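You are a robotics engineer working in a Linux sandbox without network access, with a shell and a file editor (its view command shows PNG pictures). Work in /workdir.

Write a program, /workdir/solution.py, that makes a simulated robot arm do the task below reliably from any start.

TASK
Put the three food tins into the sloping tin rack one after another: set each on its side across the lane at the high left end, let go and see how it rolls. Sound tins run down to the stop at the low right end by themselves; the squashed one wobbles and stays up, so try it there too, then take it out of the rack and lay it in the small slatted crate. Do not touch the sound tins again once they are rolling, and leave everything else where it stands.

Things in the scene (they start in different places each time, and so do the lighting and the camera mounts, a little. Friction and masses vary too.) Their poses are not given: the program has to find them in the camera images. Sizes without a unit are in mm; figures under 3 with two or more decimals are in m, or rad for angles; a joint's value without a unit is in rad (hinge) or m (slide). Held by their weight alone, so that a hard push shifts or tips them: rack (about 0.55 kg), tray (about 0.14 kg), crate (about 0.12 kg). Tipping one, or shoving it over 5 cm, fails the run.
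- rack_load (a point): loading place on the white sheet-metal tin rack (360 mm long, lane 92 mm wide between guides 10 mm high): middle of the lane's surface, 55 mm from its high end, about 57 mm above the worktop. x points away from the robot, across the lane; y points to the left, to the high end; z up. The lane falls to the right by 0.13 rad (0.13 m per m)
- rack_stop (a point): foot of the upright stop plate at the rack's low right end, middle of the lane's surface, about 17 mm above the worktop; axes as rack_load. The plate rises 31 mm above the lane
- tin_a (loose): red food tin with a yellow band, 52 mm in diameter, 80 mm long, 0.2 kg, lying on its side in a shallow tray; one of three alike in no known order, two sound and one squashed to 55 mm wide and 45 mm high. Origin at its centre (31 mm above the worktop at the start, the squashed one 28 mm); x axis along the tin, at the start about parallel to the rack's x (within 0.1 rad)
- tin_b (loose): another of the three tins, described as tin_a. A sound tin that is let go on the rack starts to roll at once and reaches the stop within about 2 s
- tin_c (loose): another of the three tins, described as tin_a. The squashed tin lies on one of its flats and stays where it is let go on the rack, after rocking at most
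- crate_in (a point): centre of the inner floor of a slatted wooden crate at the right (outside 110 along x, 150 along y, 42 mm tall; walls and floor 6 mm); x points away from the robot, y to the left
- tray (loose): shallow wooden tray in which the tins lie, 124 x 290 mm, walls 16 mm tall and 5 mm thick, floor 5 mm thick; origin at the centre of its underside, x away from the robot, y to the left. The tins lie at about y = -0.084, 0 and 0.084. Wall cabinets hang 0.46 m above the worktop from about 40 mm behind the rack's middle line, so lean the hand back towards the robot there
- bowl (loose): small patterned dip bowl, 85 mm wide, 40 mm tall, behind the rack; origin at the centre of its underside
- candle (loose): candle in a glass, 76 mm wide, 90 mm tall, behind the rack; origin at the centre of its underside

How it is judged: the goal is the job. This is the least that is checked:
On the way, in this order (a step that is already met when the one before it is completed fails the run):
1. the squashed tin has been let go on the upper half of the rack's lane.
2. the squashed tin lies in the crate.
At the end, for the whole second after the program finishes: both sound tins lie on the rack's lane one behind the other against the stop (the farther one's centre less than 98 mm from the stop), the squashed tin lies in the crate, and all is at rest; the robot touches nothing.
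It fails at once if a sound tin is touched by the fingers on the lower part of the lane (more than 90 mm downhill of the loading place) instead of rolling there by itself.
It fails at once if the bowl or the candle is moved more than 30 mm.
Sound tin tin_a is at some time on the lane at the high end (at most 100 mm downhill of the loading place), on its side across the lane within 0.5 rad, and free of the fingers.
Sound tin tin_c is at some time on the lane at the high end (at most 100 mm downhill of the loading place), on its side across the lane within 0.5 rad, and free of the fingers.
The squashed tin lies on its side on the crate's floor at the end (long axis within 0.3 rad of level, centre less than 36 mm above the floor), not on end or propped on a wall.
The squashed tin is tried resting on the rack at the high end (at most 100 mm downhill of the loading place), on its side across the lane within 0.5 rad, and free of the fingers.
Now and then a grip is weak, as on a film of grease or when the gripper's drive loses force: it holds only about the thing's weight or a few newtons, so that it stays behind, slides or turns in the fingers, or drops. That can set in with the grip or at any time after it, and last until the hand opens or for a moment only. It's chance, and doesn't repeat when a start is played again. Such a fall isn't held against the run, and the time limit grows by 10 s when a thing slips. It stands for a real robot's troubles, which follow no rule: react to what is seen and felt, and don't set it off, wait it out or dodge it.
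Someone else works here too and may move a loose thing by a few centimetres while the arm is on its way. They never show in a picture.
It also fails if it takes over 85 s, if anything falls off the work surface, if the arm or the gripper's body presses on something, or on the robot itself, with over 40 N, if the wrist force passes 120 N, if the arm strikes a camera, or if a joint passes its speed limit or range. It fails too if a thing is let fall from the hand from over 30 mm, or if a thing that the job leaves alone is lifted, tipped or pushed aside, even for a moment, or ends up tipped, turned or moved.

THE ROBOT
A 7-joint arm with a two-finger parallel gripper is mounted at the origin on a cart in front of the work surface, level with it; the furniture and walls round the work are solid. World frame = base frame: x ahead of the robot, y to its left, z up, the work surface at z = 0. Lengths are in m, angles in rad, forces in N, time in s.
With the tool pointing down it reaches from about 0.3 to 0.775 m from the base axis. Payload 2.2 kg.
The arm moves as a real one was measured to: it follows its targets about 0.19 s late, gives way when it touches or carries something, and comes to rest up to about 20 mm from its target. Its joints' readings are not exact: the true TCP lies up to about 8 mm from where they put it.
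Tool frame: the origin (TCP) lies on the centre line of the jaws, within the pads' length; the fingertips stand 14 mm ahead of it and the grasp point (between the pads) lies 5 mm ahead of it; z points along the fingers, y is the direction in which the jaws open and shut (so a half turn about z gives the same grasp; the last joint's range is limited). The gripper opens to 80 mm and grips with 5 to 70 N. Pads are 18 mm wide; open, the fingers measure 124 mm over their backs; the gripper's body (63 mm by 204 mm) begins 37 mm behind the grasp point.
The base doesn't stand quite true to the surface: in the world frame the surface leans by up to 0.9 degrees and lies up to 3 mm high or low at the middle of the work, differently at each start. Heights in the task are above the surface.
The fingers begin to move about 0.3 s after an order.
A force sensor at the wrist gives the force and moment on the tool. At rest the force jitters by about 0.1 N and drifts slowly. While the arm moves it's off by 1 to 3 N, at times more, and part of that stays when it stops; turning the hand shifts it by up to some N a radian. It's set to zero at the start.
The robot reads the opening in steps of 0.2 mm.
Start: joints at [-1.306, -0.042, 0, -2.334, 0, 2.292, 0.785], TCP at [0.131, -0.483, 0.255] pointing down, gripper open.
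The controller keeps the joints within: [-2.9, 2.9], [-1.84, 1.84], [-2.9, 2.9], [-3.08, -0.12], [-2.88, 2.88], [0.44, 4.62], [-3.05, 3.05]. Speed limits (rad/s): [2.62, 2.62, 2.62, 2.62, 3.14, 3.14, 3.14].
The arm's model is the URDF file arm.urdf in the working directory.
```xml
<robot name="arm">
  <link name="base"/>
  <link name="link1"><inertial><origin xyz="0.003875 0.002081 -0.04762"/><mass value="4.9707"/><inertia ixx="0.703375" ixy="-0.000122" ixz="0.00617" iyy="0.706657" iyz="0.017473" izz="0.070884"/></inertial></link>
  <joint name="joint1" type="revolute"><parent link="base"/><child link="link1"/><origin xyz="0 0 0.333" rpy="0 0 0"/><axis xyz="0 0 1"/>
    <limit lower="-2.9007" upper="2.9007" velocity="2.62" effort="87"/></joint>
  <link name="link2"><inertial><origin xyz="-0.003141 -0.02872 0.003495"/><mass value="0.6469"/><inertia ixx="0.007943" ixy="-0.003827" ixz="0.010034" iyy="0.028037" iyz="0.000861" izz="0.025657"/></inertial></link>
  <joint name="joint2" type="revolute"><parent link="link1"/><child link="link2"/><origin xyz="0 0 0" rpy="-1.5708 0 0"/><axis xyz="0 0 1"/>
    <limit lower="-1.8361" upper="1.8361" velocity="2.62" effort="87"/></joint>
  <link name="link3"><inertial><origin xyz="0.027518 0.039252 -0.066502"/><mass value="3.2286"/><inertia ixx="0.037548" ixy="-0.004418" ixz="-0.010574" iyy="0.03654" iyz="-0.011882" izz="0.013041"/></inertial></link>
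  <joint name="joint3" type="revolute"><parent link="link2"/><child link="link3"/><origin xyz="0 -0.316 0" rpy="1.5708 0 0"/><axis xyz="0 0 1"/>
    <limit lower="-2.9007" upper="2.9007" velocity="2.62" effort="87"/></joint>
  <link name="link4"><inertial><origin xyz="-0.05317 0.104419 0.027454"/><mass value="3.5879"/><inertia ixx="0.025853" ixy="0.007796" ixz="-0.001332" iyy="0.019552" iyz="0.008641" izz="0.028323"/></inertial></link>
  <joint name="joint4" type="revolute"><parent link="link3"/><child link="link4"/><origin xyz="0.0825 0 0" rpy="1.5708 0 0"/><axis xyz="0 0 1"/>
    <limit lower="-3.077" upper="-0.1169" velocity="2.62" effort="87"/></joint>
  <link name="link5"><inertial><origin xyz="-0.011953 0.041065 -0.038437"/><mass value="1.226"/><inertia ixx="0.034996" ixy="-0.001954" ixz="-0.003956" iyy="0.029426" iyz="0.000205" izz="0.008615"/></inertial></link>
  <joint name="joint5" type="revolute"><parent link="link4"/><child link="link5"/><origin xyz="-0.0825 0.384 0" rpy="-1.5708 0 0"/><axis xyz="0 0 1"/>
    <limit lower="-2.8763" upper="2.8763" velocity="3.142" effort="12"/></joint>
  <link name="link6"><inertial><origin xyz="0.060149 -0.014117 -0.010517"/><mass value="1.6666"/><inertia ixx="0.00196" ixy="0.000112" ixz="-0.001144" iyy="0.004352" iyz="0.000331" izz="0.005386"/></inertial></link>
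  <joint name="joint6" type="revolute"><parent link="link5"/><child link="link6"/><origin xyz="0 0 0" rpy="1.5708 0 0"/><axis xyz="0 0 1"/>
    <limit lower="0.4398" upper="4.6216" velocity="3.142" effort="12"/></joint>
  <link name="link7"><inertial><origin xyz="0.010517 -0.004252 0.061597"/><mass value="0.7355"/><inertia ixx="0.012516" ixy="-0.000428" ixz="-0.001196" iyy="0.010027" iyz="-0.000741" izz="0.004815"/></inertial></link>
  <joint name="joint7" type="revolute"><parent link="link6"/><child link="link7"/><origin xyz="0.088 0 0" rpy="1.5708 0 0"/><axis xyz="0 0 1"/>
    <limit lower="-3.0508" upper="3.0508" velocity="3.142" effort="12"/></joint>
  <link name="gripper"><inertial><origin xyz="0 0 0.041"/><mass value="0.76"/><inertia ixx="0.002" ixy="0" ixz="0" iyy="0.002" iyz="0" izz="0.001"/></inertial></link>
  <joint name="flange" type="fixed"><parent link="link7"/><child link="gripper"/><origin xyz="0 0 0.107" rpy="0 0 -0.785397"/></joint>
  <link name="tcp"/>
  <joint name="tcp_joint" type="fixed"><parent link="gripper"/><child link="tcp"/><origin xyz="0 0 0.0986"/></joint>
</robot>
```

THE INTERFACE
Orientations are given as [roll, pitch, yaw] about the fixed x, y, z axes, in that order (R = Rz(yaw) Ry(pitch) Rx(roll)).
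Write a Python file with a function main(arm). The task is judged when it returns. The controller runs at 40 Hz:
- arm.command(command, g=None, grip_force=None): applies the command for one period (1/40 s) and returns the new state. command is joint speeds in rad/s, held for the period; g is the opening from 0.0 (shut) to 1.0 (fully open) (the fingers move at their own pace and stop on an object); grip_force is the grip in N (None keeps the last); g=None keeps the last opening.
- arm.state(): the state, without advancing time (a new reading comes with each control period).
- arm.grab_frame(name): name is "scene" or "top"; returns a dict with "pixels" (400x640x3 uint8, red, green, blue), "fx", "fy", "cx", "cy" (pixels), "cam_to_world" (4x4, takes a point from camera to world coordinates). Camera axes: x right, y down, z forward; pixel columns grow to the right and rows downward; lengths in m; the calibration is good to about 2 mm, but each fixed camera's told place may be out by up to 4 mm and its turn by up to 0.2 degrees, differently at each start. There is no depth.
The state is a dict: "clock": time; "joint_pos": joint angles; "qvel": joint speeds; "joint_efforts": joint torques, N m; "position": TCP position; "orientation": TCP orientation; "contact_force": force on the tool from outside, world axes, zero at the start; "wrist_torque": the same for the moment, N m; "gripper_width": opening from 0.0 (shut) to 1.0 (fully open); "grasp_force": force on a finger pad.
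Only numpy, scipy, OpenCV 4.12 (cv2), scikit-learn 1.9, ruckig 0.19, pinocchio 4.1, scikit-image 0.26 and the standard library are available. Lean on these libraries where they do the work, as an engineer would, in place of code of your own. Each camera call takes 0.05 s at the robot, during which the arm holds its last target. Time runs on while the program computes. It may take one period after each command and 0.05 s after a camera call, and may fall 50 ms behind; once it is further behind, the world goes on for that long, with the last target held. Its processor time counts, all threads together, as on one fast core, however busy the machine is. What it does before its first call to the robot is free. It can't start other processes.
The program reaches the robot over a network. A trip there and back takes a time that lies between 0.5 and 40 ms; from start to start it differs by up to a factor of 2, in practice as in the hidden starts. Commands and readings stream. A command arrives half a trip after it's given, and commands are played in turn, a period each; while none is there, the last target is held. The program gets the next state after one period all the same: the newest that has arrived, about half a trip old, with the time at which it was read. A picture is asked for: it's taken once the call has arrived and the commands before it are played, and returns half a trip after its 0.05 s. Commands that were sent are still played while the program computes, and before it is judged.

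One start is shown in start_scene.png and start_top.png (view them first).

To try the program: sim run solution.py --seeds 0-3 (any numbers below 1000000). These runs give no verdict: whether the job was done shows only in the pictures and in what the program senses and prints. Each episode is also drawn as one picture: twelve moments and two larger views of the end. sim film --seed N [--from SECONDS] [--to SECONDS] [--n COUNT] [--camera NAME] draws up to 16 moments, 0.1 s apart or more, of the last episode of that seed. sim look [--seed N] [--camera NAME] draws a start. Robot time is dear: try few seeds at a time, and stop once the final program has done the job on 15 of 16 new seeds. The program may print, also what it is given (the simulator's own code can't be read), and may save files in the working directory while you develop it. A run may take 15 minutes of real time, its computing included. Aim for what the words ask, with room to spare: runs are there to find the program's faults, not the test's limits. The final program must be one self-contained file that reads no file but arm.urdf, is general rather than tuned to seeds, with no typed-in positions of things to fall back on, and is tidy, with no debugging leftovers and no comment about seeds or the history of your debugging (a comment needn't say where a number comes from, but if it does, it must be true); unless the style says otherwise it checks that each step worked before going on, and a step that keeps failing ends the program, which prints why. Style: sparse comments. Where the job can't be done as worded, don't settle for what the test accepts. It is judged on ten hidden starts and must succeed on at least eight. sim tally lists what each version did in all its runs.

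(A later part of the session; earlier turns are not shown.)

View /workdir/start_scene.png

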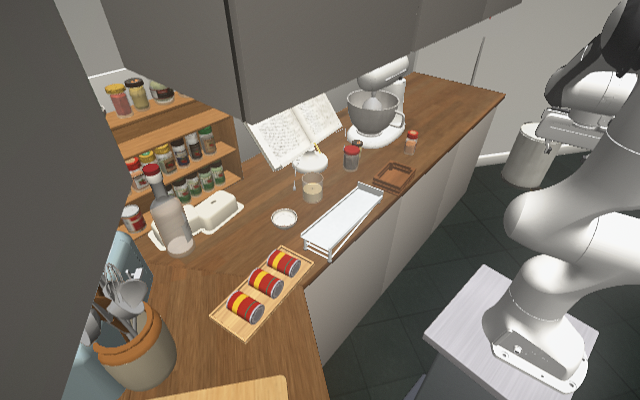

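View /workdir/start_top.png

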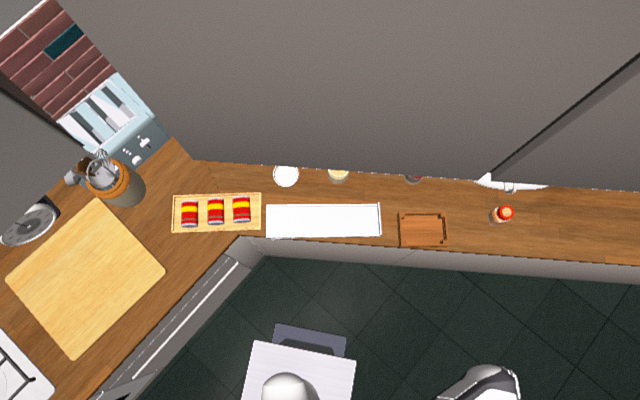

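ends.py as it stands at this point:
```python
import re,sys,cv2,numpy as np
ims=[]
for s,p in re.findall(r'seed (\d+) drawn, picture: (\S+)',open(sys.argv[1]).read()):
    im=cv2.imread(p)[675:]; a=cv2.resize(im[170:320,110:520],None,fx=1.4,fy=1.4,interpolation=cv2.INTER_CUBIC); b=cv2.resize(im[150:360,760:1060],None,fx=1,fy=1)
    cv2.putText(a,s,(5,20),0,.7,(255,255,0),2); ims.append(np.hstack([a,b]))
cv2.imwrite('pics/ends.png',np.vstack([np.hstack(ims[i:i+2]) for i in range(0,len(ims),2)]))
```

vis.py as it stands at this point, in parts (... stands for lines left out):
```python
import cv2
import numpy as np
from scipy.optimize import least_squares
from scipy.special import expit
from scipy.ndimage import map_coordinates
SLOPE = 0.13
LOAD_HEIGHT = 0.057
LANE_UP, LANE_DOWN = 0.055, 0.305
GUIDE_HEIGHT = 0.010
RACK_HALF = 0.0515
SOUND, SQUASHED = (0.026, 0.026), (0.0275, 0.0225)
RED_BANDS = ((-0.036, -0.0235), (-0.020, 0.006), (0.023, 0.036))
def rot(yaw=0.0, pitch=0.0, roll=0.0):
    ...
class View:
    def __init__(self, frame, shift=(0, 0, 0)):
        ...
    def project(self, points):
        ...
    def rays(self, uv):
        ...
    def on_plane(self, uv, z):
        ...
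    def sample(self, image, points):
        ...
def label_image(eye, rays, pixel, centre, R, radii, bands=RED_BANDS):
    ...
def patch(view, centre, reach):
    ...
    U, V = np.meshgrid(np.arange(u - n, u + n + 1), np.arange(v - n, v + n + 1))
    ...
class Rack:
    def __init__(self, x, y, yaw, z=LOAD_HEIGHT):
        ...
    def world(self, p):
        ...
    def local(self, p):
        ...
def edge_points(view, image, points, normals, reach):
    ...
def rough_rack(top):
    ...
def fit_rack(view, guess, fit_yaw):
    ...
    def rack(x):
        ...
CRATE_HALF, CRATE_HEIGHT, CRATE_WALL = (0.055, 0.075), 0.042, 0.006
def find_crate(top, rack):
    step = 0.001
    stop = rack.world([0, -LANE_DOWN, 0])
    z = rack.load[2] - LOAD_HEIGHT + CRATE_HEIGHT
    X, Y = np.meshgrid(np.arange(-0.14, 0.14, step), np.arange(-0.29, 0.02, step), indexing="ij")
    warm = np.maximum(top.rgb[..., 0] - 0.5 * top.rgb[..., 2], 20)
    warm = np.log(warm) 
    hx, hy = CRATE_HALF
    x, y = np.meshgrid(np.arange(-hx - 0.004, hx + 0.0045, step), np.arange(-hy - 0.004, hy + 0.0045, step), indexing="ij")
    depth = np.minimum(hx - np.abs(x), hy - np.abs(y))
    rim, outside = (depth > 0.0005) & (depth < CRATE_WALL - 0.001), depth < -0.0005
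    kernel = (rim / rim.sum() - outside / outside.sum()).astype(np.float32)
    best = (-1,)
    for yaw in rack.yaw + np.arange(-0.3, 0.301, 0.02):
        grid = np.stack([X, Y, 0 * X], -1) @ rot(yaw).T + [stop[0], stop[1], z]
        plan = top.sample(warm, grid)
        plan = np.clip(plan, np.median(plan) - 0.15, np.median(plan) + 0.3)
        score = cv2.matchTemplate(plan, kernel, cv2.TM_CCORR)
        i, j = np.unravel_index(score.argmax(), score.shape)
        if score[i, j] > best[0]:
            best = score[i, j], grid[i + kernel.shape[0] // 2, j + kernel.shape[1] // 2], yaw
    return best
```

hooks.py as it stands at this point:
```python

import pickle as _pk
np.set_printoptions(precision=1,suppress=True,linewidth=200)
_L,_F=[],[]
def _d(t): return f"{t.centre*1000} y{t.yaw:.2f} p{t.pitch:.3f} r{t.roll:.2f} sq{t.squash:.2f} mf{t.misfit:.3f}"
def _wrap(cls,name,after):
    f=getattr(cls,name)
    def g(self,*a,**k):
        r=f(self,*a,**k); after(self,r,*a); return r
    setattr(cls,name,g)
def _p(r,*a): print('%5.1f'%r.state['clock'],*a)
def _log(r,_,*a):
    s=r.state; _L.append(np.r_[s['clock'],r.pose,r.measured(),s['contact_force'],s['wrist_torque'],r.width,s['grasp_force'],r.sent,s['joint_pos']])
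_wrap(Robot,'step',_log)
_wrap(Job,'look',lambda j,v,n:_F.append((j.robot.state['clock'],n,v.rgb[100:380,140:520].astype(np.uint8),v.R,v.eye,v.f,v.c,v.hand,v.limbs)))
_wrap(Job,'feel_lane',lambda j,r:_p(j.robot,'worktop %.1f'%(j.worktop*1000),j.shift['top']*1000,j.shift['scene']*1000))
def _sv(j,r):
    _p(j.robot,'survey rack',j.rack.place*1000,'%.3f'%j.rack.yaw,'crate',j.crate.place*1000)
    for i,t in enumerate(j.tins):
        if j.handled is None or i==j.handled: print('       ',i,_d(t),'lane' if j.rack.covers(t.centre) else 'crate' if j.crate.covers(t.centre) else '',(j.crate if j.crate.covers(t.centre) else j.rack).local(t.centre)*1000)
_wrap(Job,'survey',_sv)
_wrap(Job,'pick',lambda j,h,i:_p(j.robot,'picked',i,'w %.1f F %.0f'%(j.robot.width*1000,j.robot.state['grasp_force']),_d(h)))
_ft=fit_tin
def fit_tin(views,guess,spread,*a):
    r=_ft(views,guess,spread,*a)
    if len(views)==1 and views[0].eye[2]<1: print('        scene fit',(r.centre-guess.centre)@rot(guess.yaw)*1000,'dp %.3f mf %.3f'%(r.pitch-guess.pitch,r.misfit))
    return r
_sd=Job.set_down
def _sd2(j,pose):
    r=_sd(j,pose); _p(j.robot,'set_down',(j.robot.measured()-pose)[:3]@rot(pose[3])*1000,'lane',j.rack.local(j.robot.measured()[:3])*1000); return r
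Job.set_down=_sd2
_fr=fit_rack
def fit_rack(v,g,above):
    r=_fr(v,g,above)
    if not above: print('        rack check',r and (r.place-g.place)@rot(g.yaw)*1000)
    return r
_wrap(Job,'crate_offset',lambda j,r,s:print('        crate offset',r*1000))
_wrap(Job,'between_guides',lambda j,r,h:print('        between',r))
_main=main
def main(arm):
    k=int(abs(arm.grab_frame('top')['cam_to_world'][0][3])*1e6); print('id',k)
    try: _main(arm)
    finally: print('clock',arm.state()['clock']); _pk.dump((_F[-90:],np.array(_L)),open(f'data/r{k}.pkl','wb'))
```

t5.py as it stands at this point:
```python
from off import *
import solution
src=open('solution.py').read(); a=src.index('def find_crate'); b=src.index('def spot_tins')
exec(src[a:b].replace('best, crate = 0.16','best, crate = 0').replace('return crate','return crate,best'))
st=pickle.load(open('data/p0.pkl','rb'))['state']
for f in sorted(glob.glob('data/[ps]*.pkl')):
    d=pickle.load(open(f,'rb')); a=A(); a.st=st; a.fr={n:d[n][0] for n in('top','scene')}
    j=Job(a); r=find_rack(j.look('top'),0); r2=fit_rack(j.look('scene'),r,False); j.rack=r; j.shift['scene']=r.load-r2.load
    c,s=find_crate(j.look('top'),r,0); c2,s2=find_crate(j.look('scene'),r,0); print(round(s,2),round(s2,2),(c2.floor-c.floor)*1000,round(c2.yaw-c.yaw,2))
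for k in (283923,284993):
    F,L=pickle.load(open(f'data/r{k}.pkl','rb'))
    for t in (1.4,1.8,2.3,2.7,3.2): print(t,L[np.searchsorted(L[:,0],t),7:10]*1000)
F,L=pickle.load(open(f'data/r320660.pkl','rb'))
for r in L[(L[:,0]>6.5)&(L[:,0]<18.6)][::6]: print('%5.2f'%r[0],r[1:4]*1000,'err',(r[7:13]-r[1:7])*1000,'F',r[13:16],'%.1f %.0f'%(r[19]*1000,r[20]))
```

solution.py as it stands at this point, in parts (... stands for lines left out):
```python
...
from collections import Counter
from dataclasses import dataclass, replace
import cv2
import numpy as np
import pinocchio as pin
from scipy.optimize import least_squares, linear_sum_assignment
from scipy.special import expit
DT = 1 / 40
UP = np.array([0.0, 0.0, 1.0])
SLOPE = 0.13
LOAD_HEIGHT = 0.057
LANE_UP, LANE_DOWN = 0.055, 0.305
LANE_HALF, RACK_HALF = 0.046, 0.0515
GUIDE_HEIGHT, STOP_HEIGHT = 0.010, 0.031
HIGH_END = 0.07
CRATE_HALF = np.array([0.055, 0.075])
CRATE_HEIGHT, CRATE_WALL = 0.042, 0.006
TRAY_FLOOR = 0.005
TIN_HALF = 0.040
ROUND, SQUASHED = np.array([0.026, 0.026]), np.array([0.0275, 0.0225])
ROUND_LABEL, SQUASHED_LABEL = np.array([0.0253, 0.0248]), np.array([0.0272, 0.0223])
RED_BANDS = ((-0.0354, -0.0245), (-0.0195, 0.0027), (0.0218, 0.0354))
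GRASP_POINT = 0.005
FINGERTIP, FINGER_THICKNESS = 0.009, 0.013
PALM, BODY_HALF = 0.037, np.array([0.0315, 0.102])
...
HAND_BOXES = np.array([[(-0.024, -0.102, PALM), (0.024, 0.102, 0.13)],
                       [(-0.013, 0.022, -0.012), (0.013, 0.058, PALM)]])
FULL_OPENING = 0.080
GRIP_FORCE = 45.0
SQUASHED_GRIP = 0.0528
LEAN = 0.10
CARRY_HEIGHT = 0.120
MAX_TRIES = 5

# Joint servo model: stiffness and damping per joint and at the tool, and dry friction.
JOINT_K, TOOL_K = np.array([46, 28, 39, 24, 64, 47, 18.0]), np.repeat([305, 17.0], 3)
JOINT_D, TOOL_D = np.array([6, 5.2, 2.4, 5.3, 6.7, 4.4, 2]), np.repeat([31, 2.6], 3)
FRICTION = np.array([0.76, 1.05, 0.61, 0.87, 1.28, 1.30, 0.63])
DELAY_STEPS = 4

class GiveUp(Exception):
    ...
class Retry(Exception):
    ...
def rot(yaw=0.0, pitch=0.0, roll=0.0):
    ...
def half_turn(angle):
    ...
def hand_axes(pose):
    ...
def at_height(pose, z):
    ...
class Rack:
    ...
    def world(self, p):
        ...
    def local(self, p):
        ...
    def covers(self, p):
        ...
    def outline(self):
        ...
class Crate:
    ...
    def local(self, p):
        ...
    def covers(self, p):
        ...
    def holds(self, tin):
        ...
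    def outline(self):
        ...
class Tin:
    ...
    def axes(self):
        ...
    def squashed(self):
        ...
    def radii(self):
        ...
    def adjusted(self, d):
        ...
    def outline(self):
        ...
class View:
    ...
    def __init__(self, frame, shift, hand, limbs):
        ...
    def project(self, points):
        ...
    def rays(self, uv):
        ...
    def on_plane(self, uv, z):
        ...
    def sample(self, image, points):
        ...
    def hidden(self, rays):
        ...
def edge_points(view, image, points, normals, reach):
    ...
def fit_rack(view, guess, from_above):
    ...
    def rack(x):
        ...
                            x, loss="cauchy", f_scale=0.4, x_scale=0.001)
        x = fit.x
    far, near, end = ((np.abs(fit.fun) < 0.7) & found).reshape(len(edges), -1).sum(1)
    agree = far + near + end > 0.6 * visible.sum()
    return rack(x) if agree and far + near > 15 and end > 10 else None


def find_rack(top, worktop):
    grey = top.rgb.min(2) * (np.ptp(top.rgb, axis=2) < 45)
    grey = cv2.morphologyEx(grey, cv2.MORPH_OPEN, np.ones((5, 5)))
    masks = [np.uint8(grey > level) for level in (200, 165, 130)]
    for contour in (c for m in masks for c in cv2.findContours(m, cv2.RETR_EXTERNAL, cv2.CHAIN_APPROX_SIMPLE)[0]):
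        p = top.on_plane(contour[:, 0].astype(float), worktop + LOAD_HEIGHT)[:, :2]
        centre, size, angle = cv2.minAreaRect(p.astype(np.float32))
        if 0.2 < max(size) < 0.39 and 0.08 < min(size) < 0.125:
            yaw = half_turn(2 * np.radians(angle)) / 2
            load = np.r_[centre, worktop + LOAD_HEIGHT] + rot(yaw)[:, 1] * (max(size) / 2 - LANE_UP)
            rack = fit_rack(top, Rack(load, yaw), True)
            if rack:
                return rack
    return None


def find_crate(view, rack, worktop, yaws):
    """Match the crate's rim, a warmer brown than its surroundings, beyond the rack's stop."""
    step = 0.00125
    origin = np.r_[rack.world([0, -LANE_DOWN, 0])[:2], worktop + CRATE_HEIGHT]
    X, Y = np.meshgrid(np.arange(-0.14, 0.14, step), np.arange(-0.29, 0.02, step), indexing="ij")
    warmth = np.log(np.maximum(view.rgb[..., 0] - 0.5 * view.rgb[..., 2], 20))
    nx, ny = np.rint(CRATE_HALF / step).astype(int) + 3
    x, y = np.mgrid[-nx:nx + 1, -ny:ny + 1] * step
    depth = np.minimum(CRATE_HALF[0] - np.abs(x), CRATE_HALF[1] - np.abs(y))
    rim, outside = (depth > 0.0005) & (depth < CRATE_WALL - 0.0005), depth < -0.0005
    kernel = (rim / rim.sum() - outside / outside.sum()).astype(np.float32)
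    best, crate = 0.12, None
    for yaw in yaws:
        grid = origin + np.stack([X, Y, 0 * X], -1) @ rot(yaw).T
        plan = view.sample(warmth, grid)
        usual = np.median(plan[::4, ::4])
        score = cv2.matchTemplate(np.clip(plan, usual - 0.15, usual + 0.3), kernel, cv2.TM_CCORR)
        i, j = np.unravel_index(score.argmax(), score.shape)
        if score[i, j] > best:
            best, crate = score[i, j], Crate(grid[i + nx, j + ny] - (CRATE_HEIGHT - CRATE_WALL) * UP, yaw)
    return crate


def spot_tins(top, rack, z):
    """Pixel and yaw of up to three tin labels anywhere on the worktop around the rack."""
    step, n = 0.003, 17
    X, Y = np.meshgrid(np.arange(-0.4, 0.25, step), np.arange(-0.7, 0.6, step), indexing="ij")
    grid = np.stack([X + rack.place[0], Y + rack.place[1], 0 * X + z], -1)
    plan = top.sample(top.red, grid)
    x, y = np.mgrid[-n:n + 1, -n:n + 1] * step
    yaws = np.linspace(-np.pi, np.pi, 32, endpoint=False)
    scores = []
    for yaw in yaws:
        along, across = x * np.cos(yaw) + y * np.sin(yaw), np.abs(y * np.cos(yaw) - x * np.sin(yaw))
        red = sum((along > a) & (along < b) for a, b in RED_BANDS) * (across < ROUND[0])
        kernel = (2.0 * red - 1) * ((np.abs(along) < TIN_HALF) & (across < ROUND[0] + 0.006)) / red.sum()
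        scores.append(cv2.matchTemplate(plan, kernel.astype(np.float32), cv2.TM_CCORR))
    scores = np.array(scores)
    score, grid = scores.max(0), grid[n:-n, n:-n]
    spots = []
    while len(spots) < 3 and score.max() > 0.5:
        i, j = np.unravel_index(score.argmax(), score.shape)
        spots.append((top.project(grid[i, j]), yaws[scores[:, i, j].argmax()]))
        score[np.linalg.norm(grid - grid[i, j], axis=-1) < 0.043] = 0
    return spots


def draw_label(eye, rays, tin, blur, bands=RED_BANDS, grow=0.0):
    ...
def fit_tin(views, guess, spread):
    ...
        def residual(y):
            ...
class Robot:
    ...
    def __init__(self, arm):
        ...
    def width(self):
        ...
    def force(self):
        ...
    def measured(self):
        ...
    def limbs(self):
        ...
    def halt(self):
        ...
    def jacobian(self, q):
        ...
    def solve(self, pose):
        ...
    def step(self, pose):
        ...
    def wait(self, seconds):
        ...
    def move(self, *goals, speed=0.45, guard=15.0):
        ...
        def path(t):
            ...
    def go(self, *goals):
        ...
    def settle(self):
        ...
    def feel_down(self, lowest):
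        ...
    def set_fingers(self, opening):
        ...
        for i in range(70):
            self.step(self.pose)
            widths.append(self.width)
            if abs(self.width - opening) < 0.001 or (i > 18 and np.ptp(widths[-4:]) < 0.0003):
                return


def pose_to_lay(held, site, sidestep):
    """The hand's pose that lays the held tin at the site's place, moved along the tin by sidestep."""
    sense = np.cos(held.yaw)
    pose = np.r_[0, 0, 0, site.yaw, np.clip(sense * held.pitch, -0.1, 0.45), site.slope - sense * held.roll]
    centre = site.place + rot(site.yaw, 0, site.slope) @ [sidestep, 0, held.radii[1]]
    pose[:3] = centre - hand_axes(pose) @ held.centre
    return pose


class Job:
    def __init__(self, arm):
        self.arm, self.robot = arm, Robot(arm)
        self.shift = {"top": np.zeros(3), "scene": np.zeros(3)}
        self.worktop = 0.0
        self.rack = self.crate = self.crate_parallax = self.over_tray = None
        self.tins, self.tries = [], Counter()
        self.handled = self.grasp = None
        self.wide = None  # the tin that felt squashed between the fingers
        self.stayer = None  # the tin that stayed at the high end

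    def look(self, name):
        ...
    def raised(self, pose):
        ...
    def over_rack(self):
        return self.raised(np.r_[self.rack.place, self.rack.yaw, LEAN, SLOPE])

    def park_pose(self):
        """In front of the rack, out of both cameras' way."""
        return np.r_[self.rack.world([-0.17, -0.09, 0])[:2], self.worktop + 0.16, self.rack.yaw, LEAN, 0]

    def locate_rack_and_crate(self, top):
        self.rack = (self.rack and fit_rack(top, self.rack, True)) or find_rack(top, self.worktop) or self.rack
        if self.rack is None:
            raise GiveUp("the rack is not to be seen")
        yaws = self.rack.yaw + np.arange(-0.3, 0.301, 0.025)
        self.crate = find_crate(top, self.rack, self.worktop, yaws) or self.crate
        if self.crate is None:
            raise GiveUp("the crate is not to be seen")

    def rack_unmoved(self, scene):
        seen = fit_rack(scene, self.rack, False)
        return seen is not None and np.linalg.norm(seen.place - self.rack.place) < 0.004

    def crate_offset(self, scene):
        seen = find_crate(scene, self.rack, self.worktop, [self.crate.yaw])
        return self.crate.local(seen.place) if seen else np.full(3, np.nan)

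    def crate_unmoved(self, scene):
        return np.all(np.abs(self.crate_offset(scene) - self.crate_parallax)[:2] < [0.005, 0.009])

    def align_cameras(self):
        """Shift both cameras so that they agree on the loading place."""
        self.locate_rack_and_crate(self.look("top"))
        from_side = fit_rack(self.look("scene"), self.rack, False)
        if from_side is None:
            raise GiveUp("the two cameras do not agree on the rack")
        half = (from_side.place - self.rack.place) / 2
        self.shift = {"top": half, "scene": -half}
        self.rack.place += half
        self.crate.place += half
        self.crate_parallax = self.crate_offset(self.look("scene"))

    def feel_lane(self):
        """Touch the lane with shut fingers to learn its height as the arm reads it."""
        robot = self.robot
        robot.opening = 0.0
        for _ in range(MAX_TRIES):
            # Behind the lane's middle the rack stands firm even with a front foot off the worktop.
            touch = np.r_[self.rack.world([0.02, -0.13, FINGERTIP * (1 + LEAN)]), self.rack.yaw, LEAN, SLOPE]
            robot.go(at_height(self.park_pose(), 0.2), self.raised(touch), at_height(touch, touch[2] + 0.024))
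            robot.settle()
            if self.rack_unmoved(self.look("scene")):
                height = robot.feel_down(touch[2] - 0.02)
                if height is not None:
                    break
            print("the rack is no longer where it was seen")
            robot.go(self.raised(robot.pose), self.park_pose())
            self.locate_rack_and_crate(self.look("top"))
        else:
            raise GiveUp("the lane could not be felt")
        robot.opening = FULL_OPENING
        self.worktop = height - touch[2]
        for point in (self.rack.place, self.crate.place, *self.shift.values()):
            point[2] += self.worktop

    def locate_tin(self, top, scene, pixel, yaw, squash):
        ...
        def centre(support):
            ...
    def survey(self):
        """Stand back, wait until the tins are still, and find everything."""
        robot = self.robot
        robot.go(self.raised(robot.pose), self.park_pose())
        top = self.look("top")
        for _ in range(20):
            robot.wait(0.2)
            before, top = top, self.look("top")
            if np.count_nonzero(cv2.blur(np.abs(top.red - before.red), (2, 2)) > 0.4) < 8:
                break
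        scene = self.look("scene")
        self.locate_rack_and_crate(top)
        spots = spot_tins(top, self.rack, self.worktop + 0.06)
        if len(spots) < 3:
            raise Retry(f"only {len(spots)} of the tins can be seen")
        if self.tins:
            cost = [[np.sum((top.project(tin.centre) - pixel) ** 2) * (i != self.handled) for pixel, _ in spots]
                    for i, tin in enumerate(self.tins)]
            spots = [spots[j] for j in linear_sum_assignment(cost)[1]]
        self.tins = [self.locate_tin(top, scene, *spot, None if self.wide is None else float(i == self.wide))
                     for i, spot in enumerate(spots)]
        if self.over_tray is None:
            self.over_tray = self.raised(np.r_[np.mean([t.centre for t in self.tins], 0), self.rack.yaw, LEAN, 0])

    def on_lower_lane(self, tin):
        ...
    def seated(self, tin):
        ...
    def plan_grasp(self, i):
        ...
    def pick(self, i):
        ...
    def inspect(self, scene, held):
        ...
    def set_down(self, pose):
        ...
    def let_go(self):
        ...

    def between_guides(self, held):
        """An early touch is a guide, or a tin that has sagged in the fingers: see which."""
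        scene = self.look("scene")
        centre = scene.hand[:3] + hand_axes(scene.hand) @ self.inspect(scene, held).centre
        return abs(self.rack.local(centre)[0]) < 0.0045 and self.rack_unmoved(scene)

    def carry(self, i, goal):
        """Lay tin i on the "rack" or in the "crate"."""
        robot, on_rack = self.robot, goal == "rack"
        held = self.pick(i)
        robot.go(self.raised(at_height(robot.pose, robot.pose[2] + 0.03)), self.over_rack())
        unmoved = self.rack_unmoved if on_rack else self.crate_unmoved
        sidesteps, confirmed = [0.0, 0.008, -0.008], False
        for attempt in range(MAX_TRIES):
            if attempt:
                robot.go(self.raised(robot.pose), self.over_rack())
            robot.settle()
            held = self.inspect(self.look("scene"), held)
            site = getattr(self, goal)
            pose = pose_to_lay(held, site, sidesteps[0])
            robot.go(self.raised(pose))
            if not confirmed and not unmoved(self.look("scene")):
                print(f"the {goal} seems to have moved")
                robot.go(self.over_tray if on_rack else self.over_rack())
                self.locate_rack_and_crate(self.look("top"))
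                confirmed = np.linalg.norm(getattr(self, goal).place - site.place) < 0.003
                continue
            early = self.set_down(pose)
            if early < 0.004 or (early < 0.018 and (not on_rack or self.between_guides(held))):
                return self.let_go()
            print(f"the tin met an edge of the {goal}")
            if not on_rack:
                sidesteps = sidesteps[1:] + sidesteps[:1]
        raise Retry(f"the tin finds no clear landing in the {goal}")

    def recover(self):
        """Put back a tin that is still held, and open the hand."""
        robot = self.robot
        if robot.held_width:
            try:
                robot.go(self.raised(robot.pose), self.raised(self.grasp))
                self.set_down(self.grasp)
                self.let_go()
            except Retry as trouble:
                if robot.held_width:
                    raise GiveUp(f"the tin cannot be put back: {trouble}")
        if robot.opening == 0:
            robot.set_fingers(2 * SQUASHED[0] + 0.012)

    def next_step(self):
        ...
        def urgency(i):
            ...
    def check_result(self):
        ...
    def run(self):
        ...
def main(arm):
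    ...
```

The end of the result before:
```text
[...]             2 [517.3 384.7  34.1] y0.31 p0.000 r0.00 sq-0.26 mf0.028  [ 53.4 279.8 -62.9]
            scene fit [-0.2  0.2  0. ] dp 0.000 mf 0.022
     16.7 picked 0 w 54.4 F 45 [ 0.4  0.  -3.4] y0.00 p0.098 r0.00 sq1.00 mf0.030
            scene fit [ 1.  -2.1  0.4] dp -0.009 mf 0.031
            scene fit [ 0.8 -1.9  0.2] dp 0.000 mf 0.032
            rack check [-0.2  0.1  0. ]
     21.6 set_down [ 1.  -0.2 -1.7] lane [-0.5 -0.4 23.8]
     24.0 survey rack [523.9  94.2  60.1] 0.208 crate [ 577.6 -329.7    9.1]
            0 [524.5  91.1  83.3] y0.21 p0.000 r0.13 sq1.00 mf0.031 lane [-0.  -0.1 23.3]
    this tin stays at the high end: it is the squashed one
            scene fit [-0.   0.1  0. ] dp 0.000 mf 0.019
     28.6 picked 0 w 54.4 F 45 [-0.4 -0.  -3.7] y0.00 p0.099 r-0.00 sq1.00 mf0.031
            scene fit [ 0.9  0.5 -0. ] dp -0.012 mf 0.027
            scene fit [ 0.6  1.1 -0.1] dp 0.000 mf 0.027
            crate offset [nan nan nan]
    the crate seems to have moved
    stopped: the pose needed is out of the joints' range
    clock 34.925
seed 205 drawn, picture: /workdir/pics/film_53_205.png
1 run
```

```bash
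cd /workdir && cat > dbg.py <<'E'
import pickle,sys,numpy as np,cv2
import solution as S
np.set_printoptions(precision=3,suppress=True)
def load(id):
    F,L=pickle.load(open(f'data/r{id}.pkl','rb')); out=[]
    for t,n,rgb,R,eye,f,c,hand,limbs in F:
        px=np.zeros((400,640,3),np.uint8); px[100:380,140:520]=rgb
        T=np.eye(4);T[:3,:3]=R;T[:3,3]=eye
        v=S.View(dict(pixels=px,cam_to_world=T,fx=f[0],fy=f[1],cx=c[0],cy=c[1]),np.zeros(3),hand,limbs); out.append((t,n,v))
    return out,L
if __name__=='__main__':
    V,L=load(274748)
    print([(round(t,1),n) for t,n,v in V])
    t,n,v=[x for x in V if x[1]=='top'][-1]
    r=S.Rack(np.array([.5239,.0942,.0601]),.208)
    print(S.fit_rack(v,r,True),S.find_rack(v,.0031))
    print(L[-1,:13])
    sc=[x for x in V if x[1]=='scene']
    ims=[v.rgb[100:380,140:520],sc[1][2].rgb[100:380,140:520],sc[-1][2].rgb[100:380,140:520]]
    cv2.imwrite('pics/z.png',cv2.resize(np.hstack(ims)[...,::-1].astype(np.uint8),None,fx=1.7,fy=1.7,interpolation=cv2.INTER_CUBIC))
E
python3 dbg.py; ls data
```

View /workdir/pics/z.png

```text
[(0.1, 'top'), (0.1, 'scene'), (0.1, 'scene'), (4.1, 'scene'), (5.6, 'top'), (7.8, 'scene'), (10.6, 'top'), (10.8, 'top'), (10.8, 'scene'), (13.3, 'scene'), (19.2, 'scene'), (19.5, 'scene'), (23.7, 'top'), (24.0, 'top'), (24.0, 'scene'), (25.3, 'scene'), (29.8, 'scene'), (31.8, 'scene'), (33.7, 'top')]
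None Rack(place=array([0.061, 0.155, 0.06 ]), yaw=np.float64(0.3331816845772891))
[34.925  0.314  0.114  0.123  0.257  0.1    0.13   0.338  0.112  0.122
  0.257  0.104  0.128]
e1.pkl
p0.pkl
p1.pkl
plant.npy
r257653.pkl
r274748.pkl
s273885.pkl
s278680.pkl
s283923.pkl
s284993.pkl
s285647.pkl
s287587.pkl
s295949.pkl
s301626.pkl
s306030.pkl
s317296.pkl
```

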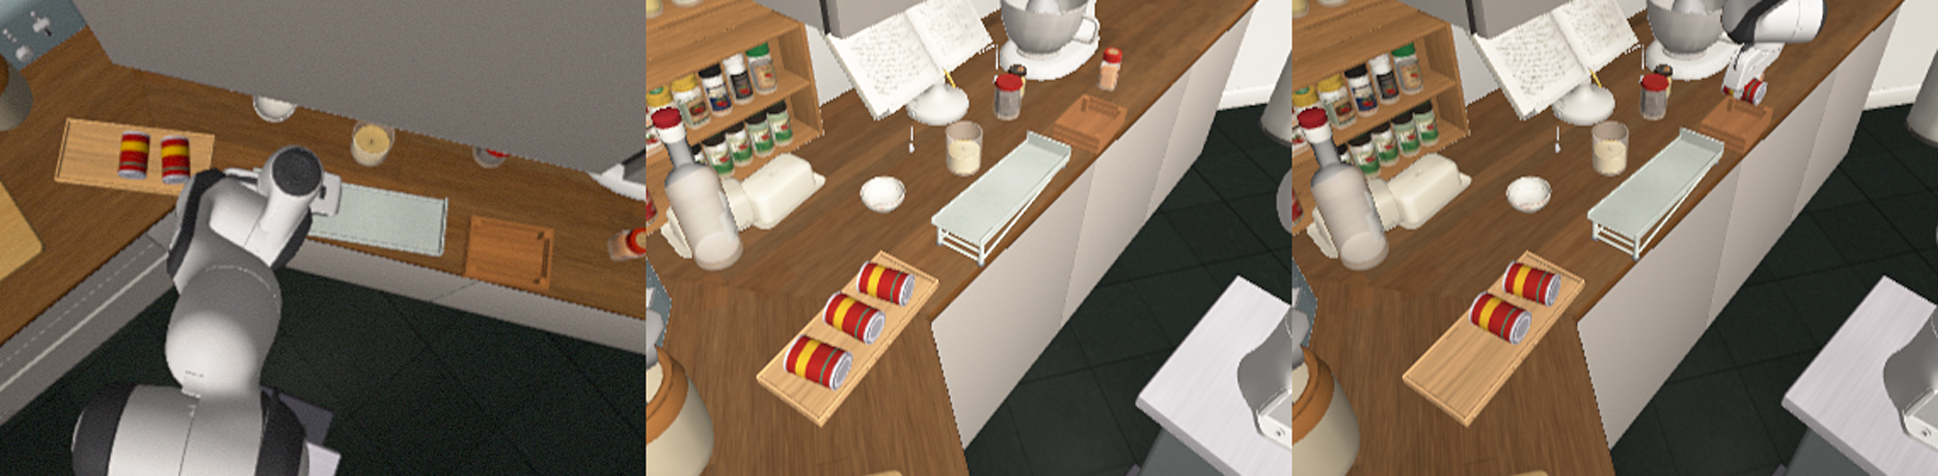

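```bash
cd /workdir && cp solution.py v13.py && python3 - <<'E'
s=open('solution.py').read()
def rep(a,b,n=1):
    global s
    assert s.count(a)==n,(a,s.count(a))
    s=s.replace(a,b)
rep("""MAX_TRIES = 5
""","""REACH = (0.3, 0.775)
MAX_TRIES = 5
CRATE_SIDESTEPS = (0.0, 0.0, 0.008, -0.008, 0.0)
""")
rep("""def find_rack(top, worktop):
""","""def find_rack(top, worktop, last):
    \"\"\"A white strip of the rack's size within reach, and near the last sighting if there was one.\"\"\"
""")
rep("""            rack = fit_rack(top, Rack(load, yaw), True)
            if rack:
""","""            if not REACH[0] < np.hypot(*load[:2]) < REACH[1] or (last and np.linalg.norm(load - last.place) > 0.12):
                continue
            rack = fit_rack(top, Rack(load, yaw), True)
            if rack:
""")
rep("def find_crate(view, rack, worktop, yaws):","def find_crate(top, rack, worktop):")
rep("np.maximum(view.rgb[..., 0] - 0.5 * view.rgb[..., 2], 20)","np.maximum(top.rgb[..., 0] - 0.5 * top.rgb[..., 2], 20)")
rep("""    for yaw in yaws:
        grid = origin""","""    for yaw in rack.yaw + np.arange(-0.3, 0.301, 0.025):
        grid = origin""")
rep("plan = view.sample(warmth, grid)","plan = top.sample(warmth, grid)")
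rep("self.rack = self.crate = self.crate_parallax = self.over_tray = None","self.rack = self.crate = self.over_tray = None")
a=s.index("    def locate_rack_and_crate"); b=s.index("    def rack_unmoved")
s=s[:a]+'''    def locate_rack(self, top):
        last = self.rack
        self.rack = (last and fit_rack(top, last, True)) or find_rack(top, self.worktop, last) or last
        if self.rack is None:
            raise GiveUp("the rack is not to be seen")

    def locate_crate(self, top):
        self.crate = find_crate(top, self.rack, self.worktop) or self.crate
        if self.crate is None:
            raise GiveUp("the crate is not to be seen")

'''+s[b:]
a=s.index("    def crate_offset"); b=s.index("    def align_cameras")
s=s[:a]+s[b:]
rep("""        self.locate_rack_and_crate(self.look("top"))
        from_side""","""        self.locate_rack(self.look("top"))
        from_side""")
rep("""        self.crate.place += half
        self.crate_parallax = self.crate_offset(self.look("scene"))
""","")
rep("""            self.locate_rack_and_crate(self.look("top"))
        else:""","""            self.locate_rack(self.look("top"))
        else:""")
rep("(self.rack.place, self.crate.place, *self.shift.values())","(self.rack.place, *self.shift.values())")
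rep("""        self.locate_rack_and_crate(top)
""","""        self.locate_rack(top)
        self.locate_crate(top)
""")
a=s.index("    def carry("); b=s.index("    def recover")
s=s[:a]+'''    def show_tin(self, held):
        """Hold the tin over the loading place, where the oblique camera sees it best."""
        robot = self.robot
        if not np.allclose(robot.pose, self.over_rack()):
            robot.go(self.raised(robot.pose), self.over_rack())
        robot.settle()
        return self.inspect(self.look("scene"), held)

    def lay_on_rack(self, held):
        robot, confirmed = self.robot, False
        for _ in range(MAX_TRIES):
            held, rack = self.show_tin(held), self.rack
            pose = pose_to_lay(held, rack)
            robot.go(self.raised(pose))
            if not confirmed and not self.rack_unmoved(self.look("scene")):
                print("the rack seems to have moved")
                robot.go(self.over_tray)
                self.locate_rack(self.look("top"))
                confirmed = np.linalg.norm(self.rack.place - rack.place) < 0.003
                continue
            early = self.set_down(pose)
            if early < 0.004 or (early < 0.018 and self.between_guides(held)):
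                return self.let_go()
            print("the tin met an edge of the rack")
        raise Retry("the tin finds no clear landing on the rack")

    def lay_in_crate(self, held):
        for sidestep in CRATE_SIDESTEPS:
            held = self.show_tin(held)
            self.locate_crate(self.look("top"))
            pose = pose_to_lay(held, self.crate, sidestep)
            self.robot.go(self.raised(pose))
            if self.set_down(pose) < 0.010:
                return self.let_go()
            print("the tin met an edge of the crate")
        raise Retry("the tin finds no clear landing in the crate")

    def carry(self, i, goal):
        """Lay tin i on the "rack" or in the "crate"."""
        robot = self.robot
        held = self.pick(i)
        robot.go(self.raised(at_height(robot.pose, robot.pose[2] + 0.03)), self.over_rack())
        if goal == "rack":
            self.lay_on_rack(held)
        else:
            self.lay_in_crate(held)

'''+s[b:]
rep("def pose_to_lay(held, site, sidestep):","def pose_to_lay(held, site, sidestep=0.0):")
open('solution.py','w').write(s)
h=open('hooks.py').read()
h=h.replace("_wrap(Job,'crate_offset',lambda j,r,s:print('        crate offset',r*1000))\n","_wrap(Job,'locate_crate',lambda j,r,s:print('        crate',j.crate.place*1000,'%.3f'%j.crate.yaw))\n")
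open('hooks.py','w').write(h)
E
grep -n "locate_rack_and\|parallax\|crate_offset" solution.py; awk 'length>120' solution.py
cat > dbg2.py <<'E'
from dbg import *
import glob,inspect
src=inspect.getsource(S.find_crate).replace("return crate","return crate,best").replace("0.12, None","0.0, None")
exec(src,S.__dict__)
for id in (274748,257653):
    V,L=load(id); r=None
    for t,n,v in V:
        if n=='top':
            f=S.find_rack(v,.002,r)
            r=(r and S.fit_rack(v,r,True)) or f or r
            c,b=S.find_crate(v,r,.002)
            print(id,round(t,1),f and f.place,c.place,round(c.yaw,3),round(b,3))
E
python3 dbg2.py
cat > inject2.py <<'E'

_lic=Job.lay_in_crate; _lc=Job.locate_crate; _arm=[]
def _lic2(j,h):
    _arm.append(1); return _lic(j,h)
def _lc2(j,t):
    _lc(j,t)
    if _arm==[1]:
        _arm.append(2); j.crate.place=j.crate.place+rot(j.crate.yaw)@OFF; print('INJECT',OFF)
Job.lay_in_crate=_lic2; Job.locate_crate=_lc2
E
```

```text
274748 0.1 [0.524 0.116 0.059] [ 0.575 -0.329  0.008] 0.16 0.192
274748 5.6 [0.523 0.094 0.059] [ 0.578 -0.329  0.008] 0.184 0.192
274748 10.6 [0.524 0.094 0.059] [ 0.579 -0.33   0.008] 0.183 0.188
274748 10.8 [0.524 0.094 0.059] [ 0.578 -0.329  0.008] 0.158 0.188
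274748 23.7 [0.539 0.01  0.059] [ 0.579 -0.33   0.008] 0.183 0.189
274748 24.0 [0.539 0.01  0.059] [ 0.579 -0.33   0.008] 0.183 0.19
274748 33.7 None [ 0.579 -0.33   0.008] 0.183 0.189
257653 0.1 [0.522 0.102 0.059] [ 0.585 -0.329  0.008] 0.177 0.22
257653 6.8 [0.524 0.102 0.059] [ 0.586 -0.33   0.008] 0.176 0.22
257653 7.1 [0.524 0.102 0.059] [ 0.586 -0.33   0.008] 0.176 0.219
257653 19.1 [0.541 0.017 0.059] [ 0.586 -0.33   0.008] 0.176 0.221
257653 19.3 [0.541 0.017 0.059] [ 0.587 -0.33   0.008] 0.201 0.221
257653 33.1 [0.524 0.102 0.059] [ 0.587 -0.33   0.008] 0.201 0.219
257653 33.4 [0.524 0.102 0.059] [ 0.586 -0.33   0.008] 0.176 0.22
257653 45.6 [0.526 0.093 0.059] [ 0.586 -0.33   0.008] 0.179 0.223
257653 45.9 [0.526 0.093 0.059] [ 0.586 -0.33   0.008] 0.179 0.221
257653 58.7 [0.527 0.087 0.059] [ 0.587 -0.33   0.008] 0.18 0.22
257653 59.0 [0.527 0.087 0.059] [ 0.587 -0.33   0.008] 0.181 0.219
```

```bash
cd /workdir && sed -i 's/np.linalg.norm(load - last.place) > 0.12/np.linalg.norm(load - last.place) > 0.07/' solution.py && python3 - <<'E'
import pickle,glob,inspect,numpy as np, solution as S
exec(inspect.getsource(S.find_crate).replace("return crate","return crate,best").replace("0.12, None","0.0, None"),S.__dict__)
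for f in glob.glob('data/s*.pkl'):
    d=pickle.load(open(f,'rb'))
    fr=d['top'] if isinstance(d,dict) else d[1]
    if isinstance(fr,list): fr=fr[0]
    v=S.View(fr,np.zeros(3),np.array([.13,-.48,.25,0,0,0]),[])
    r=S.find_rack(v,0,None); print(f,r and r.place.round(3), r and round(S.find_crate(v,r,0)[1],3))
E
(cat solution.py hooks.py; echo "OFF=np.array([0.025,0.0,0])"; cat inject2.py) > dev.py; sim run dev.py --seeds 205 | grep -v -e 'scene fit' -e 'rack check'
(cat solution.py hooks.py; echo "OFF=np.array([0.0,-0.03,0])"; cat inject2.py) > dev.py; sim run dev.py --seeds 203 | grep -v -e 'scene fit' -e 'rack check'
```

```text
data/s306030.pkl [0.529 0.116 0.057] 0.267
data/s273885.pkl [0.516 0.128 0.057] 0.268
data/s301626.pkl [0.523 0.122 0.057] 0.254
data/s284993.pkl [0.527 0.121 0.057] 0.255
data/s285647.pkl [0.518 0.15  0.057] 0.266
data/s278680.pkl [0.525 0.143 0.057] 0.269
data/s283923.pkl [0.517 0.113 0.057] 0.264
data/s317296.pkl [0.525 0.134 0.057] 0.265
data/s295949.pkl [0.522 0.148 0.057] 0.287
data/s287587.pkl [0.527 0.12  0.057] 0.276
seed 205: ran (69.57 s, 0.54 s of it while the program computed)
  peaks (forces smoothed over 0.04 s; joint_speed as a share of its limit): {'wrist_N': 8.47, 'joint_speed': 0.53}; upsets: ['rack was moved 21 mm at 2.5 s']
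  printed:
    id 274748
    the rack is no longer where it was seen
      9.0 worktop 3.2 [ 1.8 -0.9  3.2] [-1.8  0.9  3.2]
            crate [ 577.6 -329.7    9.2] 0.158
     10.7 survey rack [523.9  94.2  60.2] 0.208 crate [ 577.6 -329.7    9.2]
            0 [493.6 466.7  30.5] y0.42 p0.000 r0.00 sq0.80 mf0.029  [ 47.3 363.8 -77.5]
            1 [535.7 307.4  34. ] y0.44 p0.000 r0.00 sq-0.41 mf0.030  [ 55.5 201.1 -52.7]
            2 [517.3 384.7  34.1] y0.31 p0.000 r0.00 sq-0.27 mf0.028  [ 53.5 279.9 -62.9]
     16.6 picked 0 w 54.4 F 45 [ 0.3  0.  -3.4] y0.00 p0.098 r0.00 sq1.00 mf0.029
     21.4 set_down [ 1.  -0.2 -1.8] lane [-0.5 -0.4 23.6]
            crate [ 577.6 -329.7    9.2] 0.158
     23.9 survey rack [523.9  94.2  60.2] 0.208 crate [ 577.6 -329.7    9.2]
            0 [524.3  91.1  83.3] y0.21 p0.000 r0.13 sq1.00 mf0.033 lane [-0.2 -0.  23.3]
    this tin stays at the high end: it is the squashed one
     28.5 picked 0 w 54.4 F 45 [-0.4 -0.  -3.7] y0.00 p0.100 r-0.00 sq1.00 mf0.033
            crate [ 577.6 -329.7    9.2] 0.158
    INJECT [0. 0. 0.]
     32.7 set_down [ 2.2 -2.2 35.7] lane [  -8.5 -424.3   66.6]
    the tin met an edge of the crate
            crate [ 577.6 -329.7    9.2] 0.158
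     39.7 set_down [ 0.1 -0.4  1.1] lane [ -35.1 -425.7   32.3]
            crate [ 577.6 -329.7    9.2] 0.158
     43.0 survey rack [523.9  94.2  60.2] 0.208 crate [ 577.6 -329.7    9.2]
            0 [ 579.1 -327.2   32.2] y0.14 p0.000 r0.00 sq1.00 mf0.037 crate [ 1.9  2.2 23. ]
     48.3 picked 1 w 51.0 F 45 [-0.  -0.  -1.6] y0.00 p0.099 r0.00 sq0.00 mf0.032
     52.8 set_down [ 0.9 -0.2 -0.9] lane [-0.1 -0.3 26.5]
            crate [ 578.7 -329.8    9.2] 0.187
     55.2 survey rack [525.7  83.6  60.2] 0.212 crate [ 578.7 -329.8    9.2]
            1 [ 583.9 -186.4   48.3] y0.21 p0.000 r0.13 sq0.00 mf0.048 lane [  -0.  -275.5   24. ]
     60.8 picked 2 w 51.0 F 45 [ 0.1  0.  -1.6] y0.00 p0.099 r0.00 sq0.00 mf0.030
     65.6 set_down [ 1.  -0.3 -1.2] lane [ 0.1 -0.5 26.2]
            crate [ 577.4 -330.1    9.2] 0.163
     68.1 survey rack [526.6  79.1  60.2] 0.213 crate [ 577.4 -330.1    9.2]
            2 [ 575.2 -142.8   54.6] y0.19 p0.000 r0.13 sq0.00 mf0.075 lane [   0.7 -225.9   23.9]
    done: two tins at the stop, the squashed one in the crate
    clock 68.2667
seed 205 drawn, picture: /workdir/pics/film_54_205.png
1 run
seed 203: ran (63.08 s, 0.55 s of it while the program computed)
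  peaks (forces smoothed over 0.04 s; joint_speed as a share of its limit): {'wrist_N': 5.39, 'joint_speed': 0.5}; upsets: ['rack was moved 23 mm at 2.6 s']
  printed:
    id 266917
    the rack is no longer where it was seen
      8.8 worktop 6.2 [ 3.8 -5.8  6.2] [-3.8  5.8  6.2]
            crate [ 584.9 -289.8   12.2] 0.215
     10.5 survey rack [538.8 103.1  63.2] 0.215 crate [ 584.9 -289.8   12.2]
            0 [510.3 468.9  32. ] y0.35 p0.000 r0.00 sq0.91 mf0.033  [ 50.2 356.4 -78. ]
            1 [544.  308.6  35.2] y0.40 p0.000 r0.00 sq-0.42 mf0.028  [ 49.  194.3 -53.6]
            2 [524.2 384.2  34.8] y0.36 p0.000 r0.00 sq-0.26 mf0.029  [ 45.7 271.7 -64.1]
     16.4 picked 0 w 54.4 F 45 [ 0.6  0.  -3.4] y0.00 p0.098 r0.00 sq1.00 mf0.033
     21.2 set_down [ 1.1 -0.1 -0.4] lane [-0.5 -0.2 25.7]
            crate [ 584.9 -289.8   12.2] 0.215
     23.7 survey rack [538.8 103.1  63.2] 0.215 crate [ 584.9 -289.8   12.2]
            0 [539.9 101.4  86.6] y0.22 p0.000 r0.13 sq1.00 mf0.026 lane [ 0.8  1.2 23.5]
    this tin stays at the high end: it is the squashed one
     28.3 picked 0 w 54.4 F 45 [-0.4 -0.  -3.7] y0.00 p0.100 r-0.00 sq1.00 mf0.026
            crate [ 584.9 -289.8   12.2] 0.215
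    INJECT [ 0. -0.  0.]
     33.6 set_down [ 0.2 -0.3  4.8] lane [ -39.5 -423.    35.7]
            crate [ 588.3 -299.3   12.2] 0.215
     36.8 survey rack [538.8 103.1  63.2] 0.215 crate [ 588.3 -299.3   12.2]
            0 [ 594.6 -323.    35.2] y0.20 p0.000 r0.00 sq1.00 mf0.025 crate [  1.1 -24.5  23. ]
     42.1 picked 1 w 51.0 F 45 [ 0.   0.  -1.6] y-0.00 p0.099 r0.00 sq0.00 mf0.029
     46.6 set_down [ 1.2 -0.1 -0.6] lane [ 0.4 -0.2 27.1]
            crate [ 588.4 -299.1   12.2] 0.215
     49.0 survey rack [540.9  94.7  63.2] 0.215 crate [ 588.4 -299.1   12.2]
            1 [ 602.9 -175.8   51.2] y0.21 p0.000 r0.13 sq0.00 mf0.029 lane [   3.  -276.7   24. ]
     54.5 picked 2 w 51.0 F 45 [ 0.4  0.  -1.4] y0.00 p0.099 r0.00 sq0.00 mf0.031
     59.2 set_down [ 1.2 -0.5 -0.9] lane [ 0.3 -0.6 26.8]
            crate [ 588.1 -298.8   12.2] 0.240
     61.6 survey rack [541.6  91.1  63.2] 0.215 crate [ 588.1 -298.8   12.2]
            2 [ 593.8 -130.9   57.9] y0.19 p0.000 r0.13 sq0.00 mf0.061 lane [   3.6 -226.8   24.3]
    done: two tins at the stop, the squashed one in the crate
    clock 61.775
seed 203 drawn, picture: /workdir/pics/film_55_203.png
1 run
```

```bash
cd /workdir && sed -i 's/best, crate = 0.12, None/best, crate = 0.08, None/' solution.py && sim run solution.py --seeds 300-307 | tee f3.txt | grep -v -e drawn -e printed; python3 ends.py f3.txt
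```

View /workdir/pics/ends.png

```text
seed 300: ran (63.1 s, 0.55 s of it while the program computed)
  peaks (forces smoothed over 0.04 s; joint_speed as a share of its limit): {'wrist_N': 5.12, 'joint_speed': 0.53}; upsets: ['rack was moved 15 mm at 2.5 s']
    the rack is no longer where it was seen
    this tin stays at the high end: it is the squashed one
    done: two tins at the stop, the squashed one in the crate
seed 301: ran (62.68 s, 0.55 s of it while the program computed)
  peaks (forces smoothed over 0.04 s; joint_speed as a share of its limit): {'wrist_N': 5.12, 'joint_speed': 0.5}; upsets: ['rack was moved 23 mm at 2.2 s']
    the rack is no longer where it was seen
    this tin stays at the high end: it is the squashed one
    done: two tins at the stop, the squashed one in the crate
seed 302: ran (64.01 s, 0.53 s of it while the program computed)
  peaks (forces smoothed over 0.04 s; joint_speed as a share of its limit): {'wrist_N': 5.72, 'joint_speed': 0.5}; upsets: ['rack was moved 35 mm at 2.1 s']
    the rack is no longer where it was seen
    this tin stays at the high end: it is the squashed one
    done: two tins at the stop, the squashed one in the crate
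seed 303: ran (59.98 s, 0.57 s of it while the program computed)
  peaks (forces smoothed over 0.04 s; joint_speed as a share of its limit): {'wrist_N': 5.73, 'joint_speed': 0.5}
    this tin stays at the high end: it is the squashed one
    done: two tins at the stop, the squashed one in the crate
seed 304: ran (59.97 s, 0.57 s of it while the program computed)
  peaks (forces smoothed over 0.04 s; joint_speed as a share of its limit): {'wrist_N': 5.38, 'joint_speed': 0.56}
    this tin stays at the high end: it is the squashed one
    done: two tins at the stop, the squashed one in the crate
seed 305: ran (63.15 s, 0.56 s of it while the program computed)
  peaks (forces smoothed over 0.04 s; joint_speed as a share of its limit): {'wrist_N': 5.51, 'joint_speed': 0.51}; upsets: ['rack was moved 32 mm at 1.9 s']
    the rack is no longer where it was seen
    this tin stays at the high end: it is the squashed one
    done: two tins at the stop, the squashed one in the crate
seed 306: ran (61.21 s, 0.92 s of it while the program computed)
  peaks (forces smoothed over 0.04 s; joint_speed as a share of its limit): {'wrist_N': 6.39, 'joint_speed': 0.56}; upsets: ['rack was moved 31 mm at 1.8 s']
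    the rack is no longer where it was seen
    the rack seems to have moved
    this tin stays at the high end: it is the squashed one
    the rack seems to have moved
    trying again: only 2 of the tins can be seen
    trying again: only 2 of the tins can be seen
    trying again: only 2 of the tins can be seen
    trying again: only 2 of the tins can be seen
    trying again: only 2 of the tins can be seen
    stopped: only 2 of the tins can be seen
seed 307: ran (60.23 s, 0.55 s of it while the program computed)
  peaks (forces smoothed over 0.04 s; joint_speed as a share of its limit): {'wrist_N': 5.82, 'joint_speed': 0.5}
    this tin stays at the high end: it is the squashed one
    done: two tins at the stop, the squashed one in the crate
8 run
```

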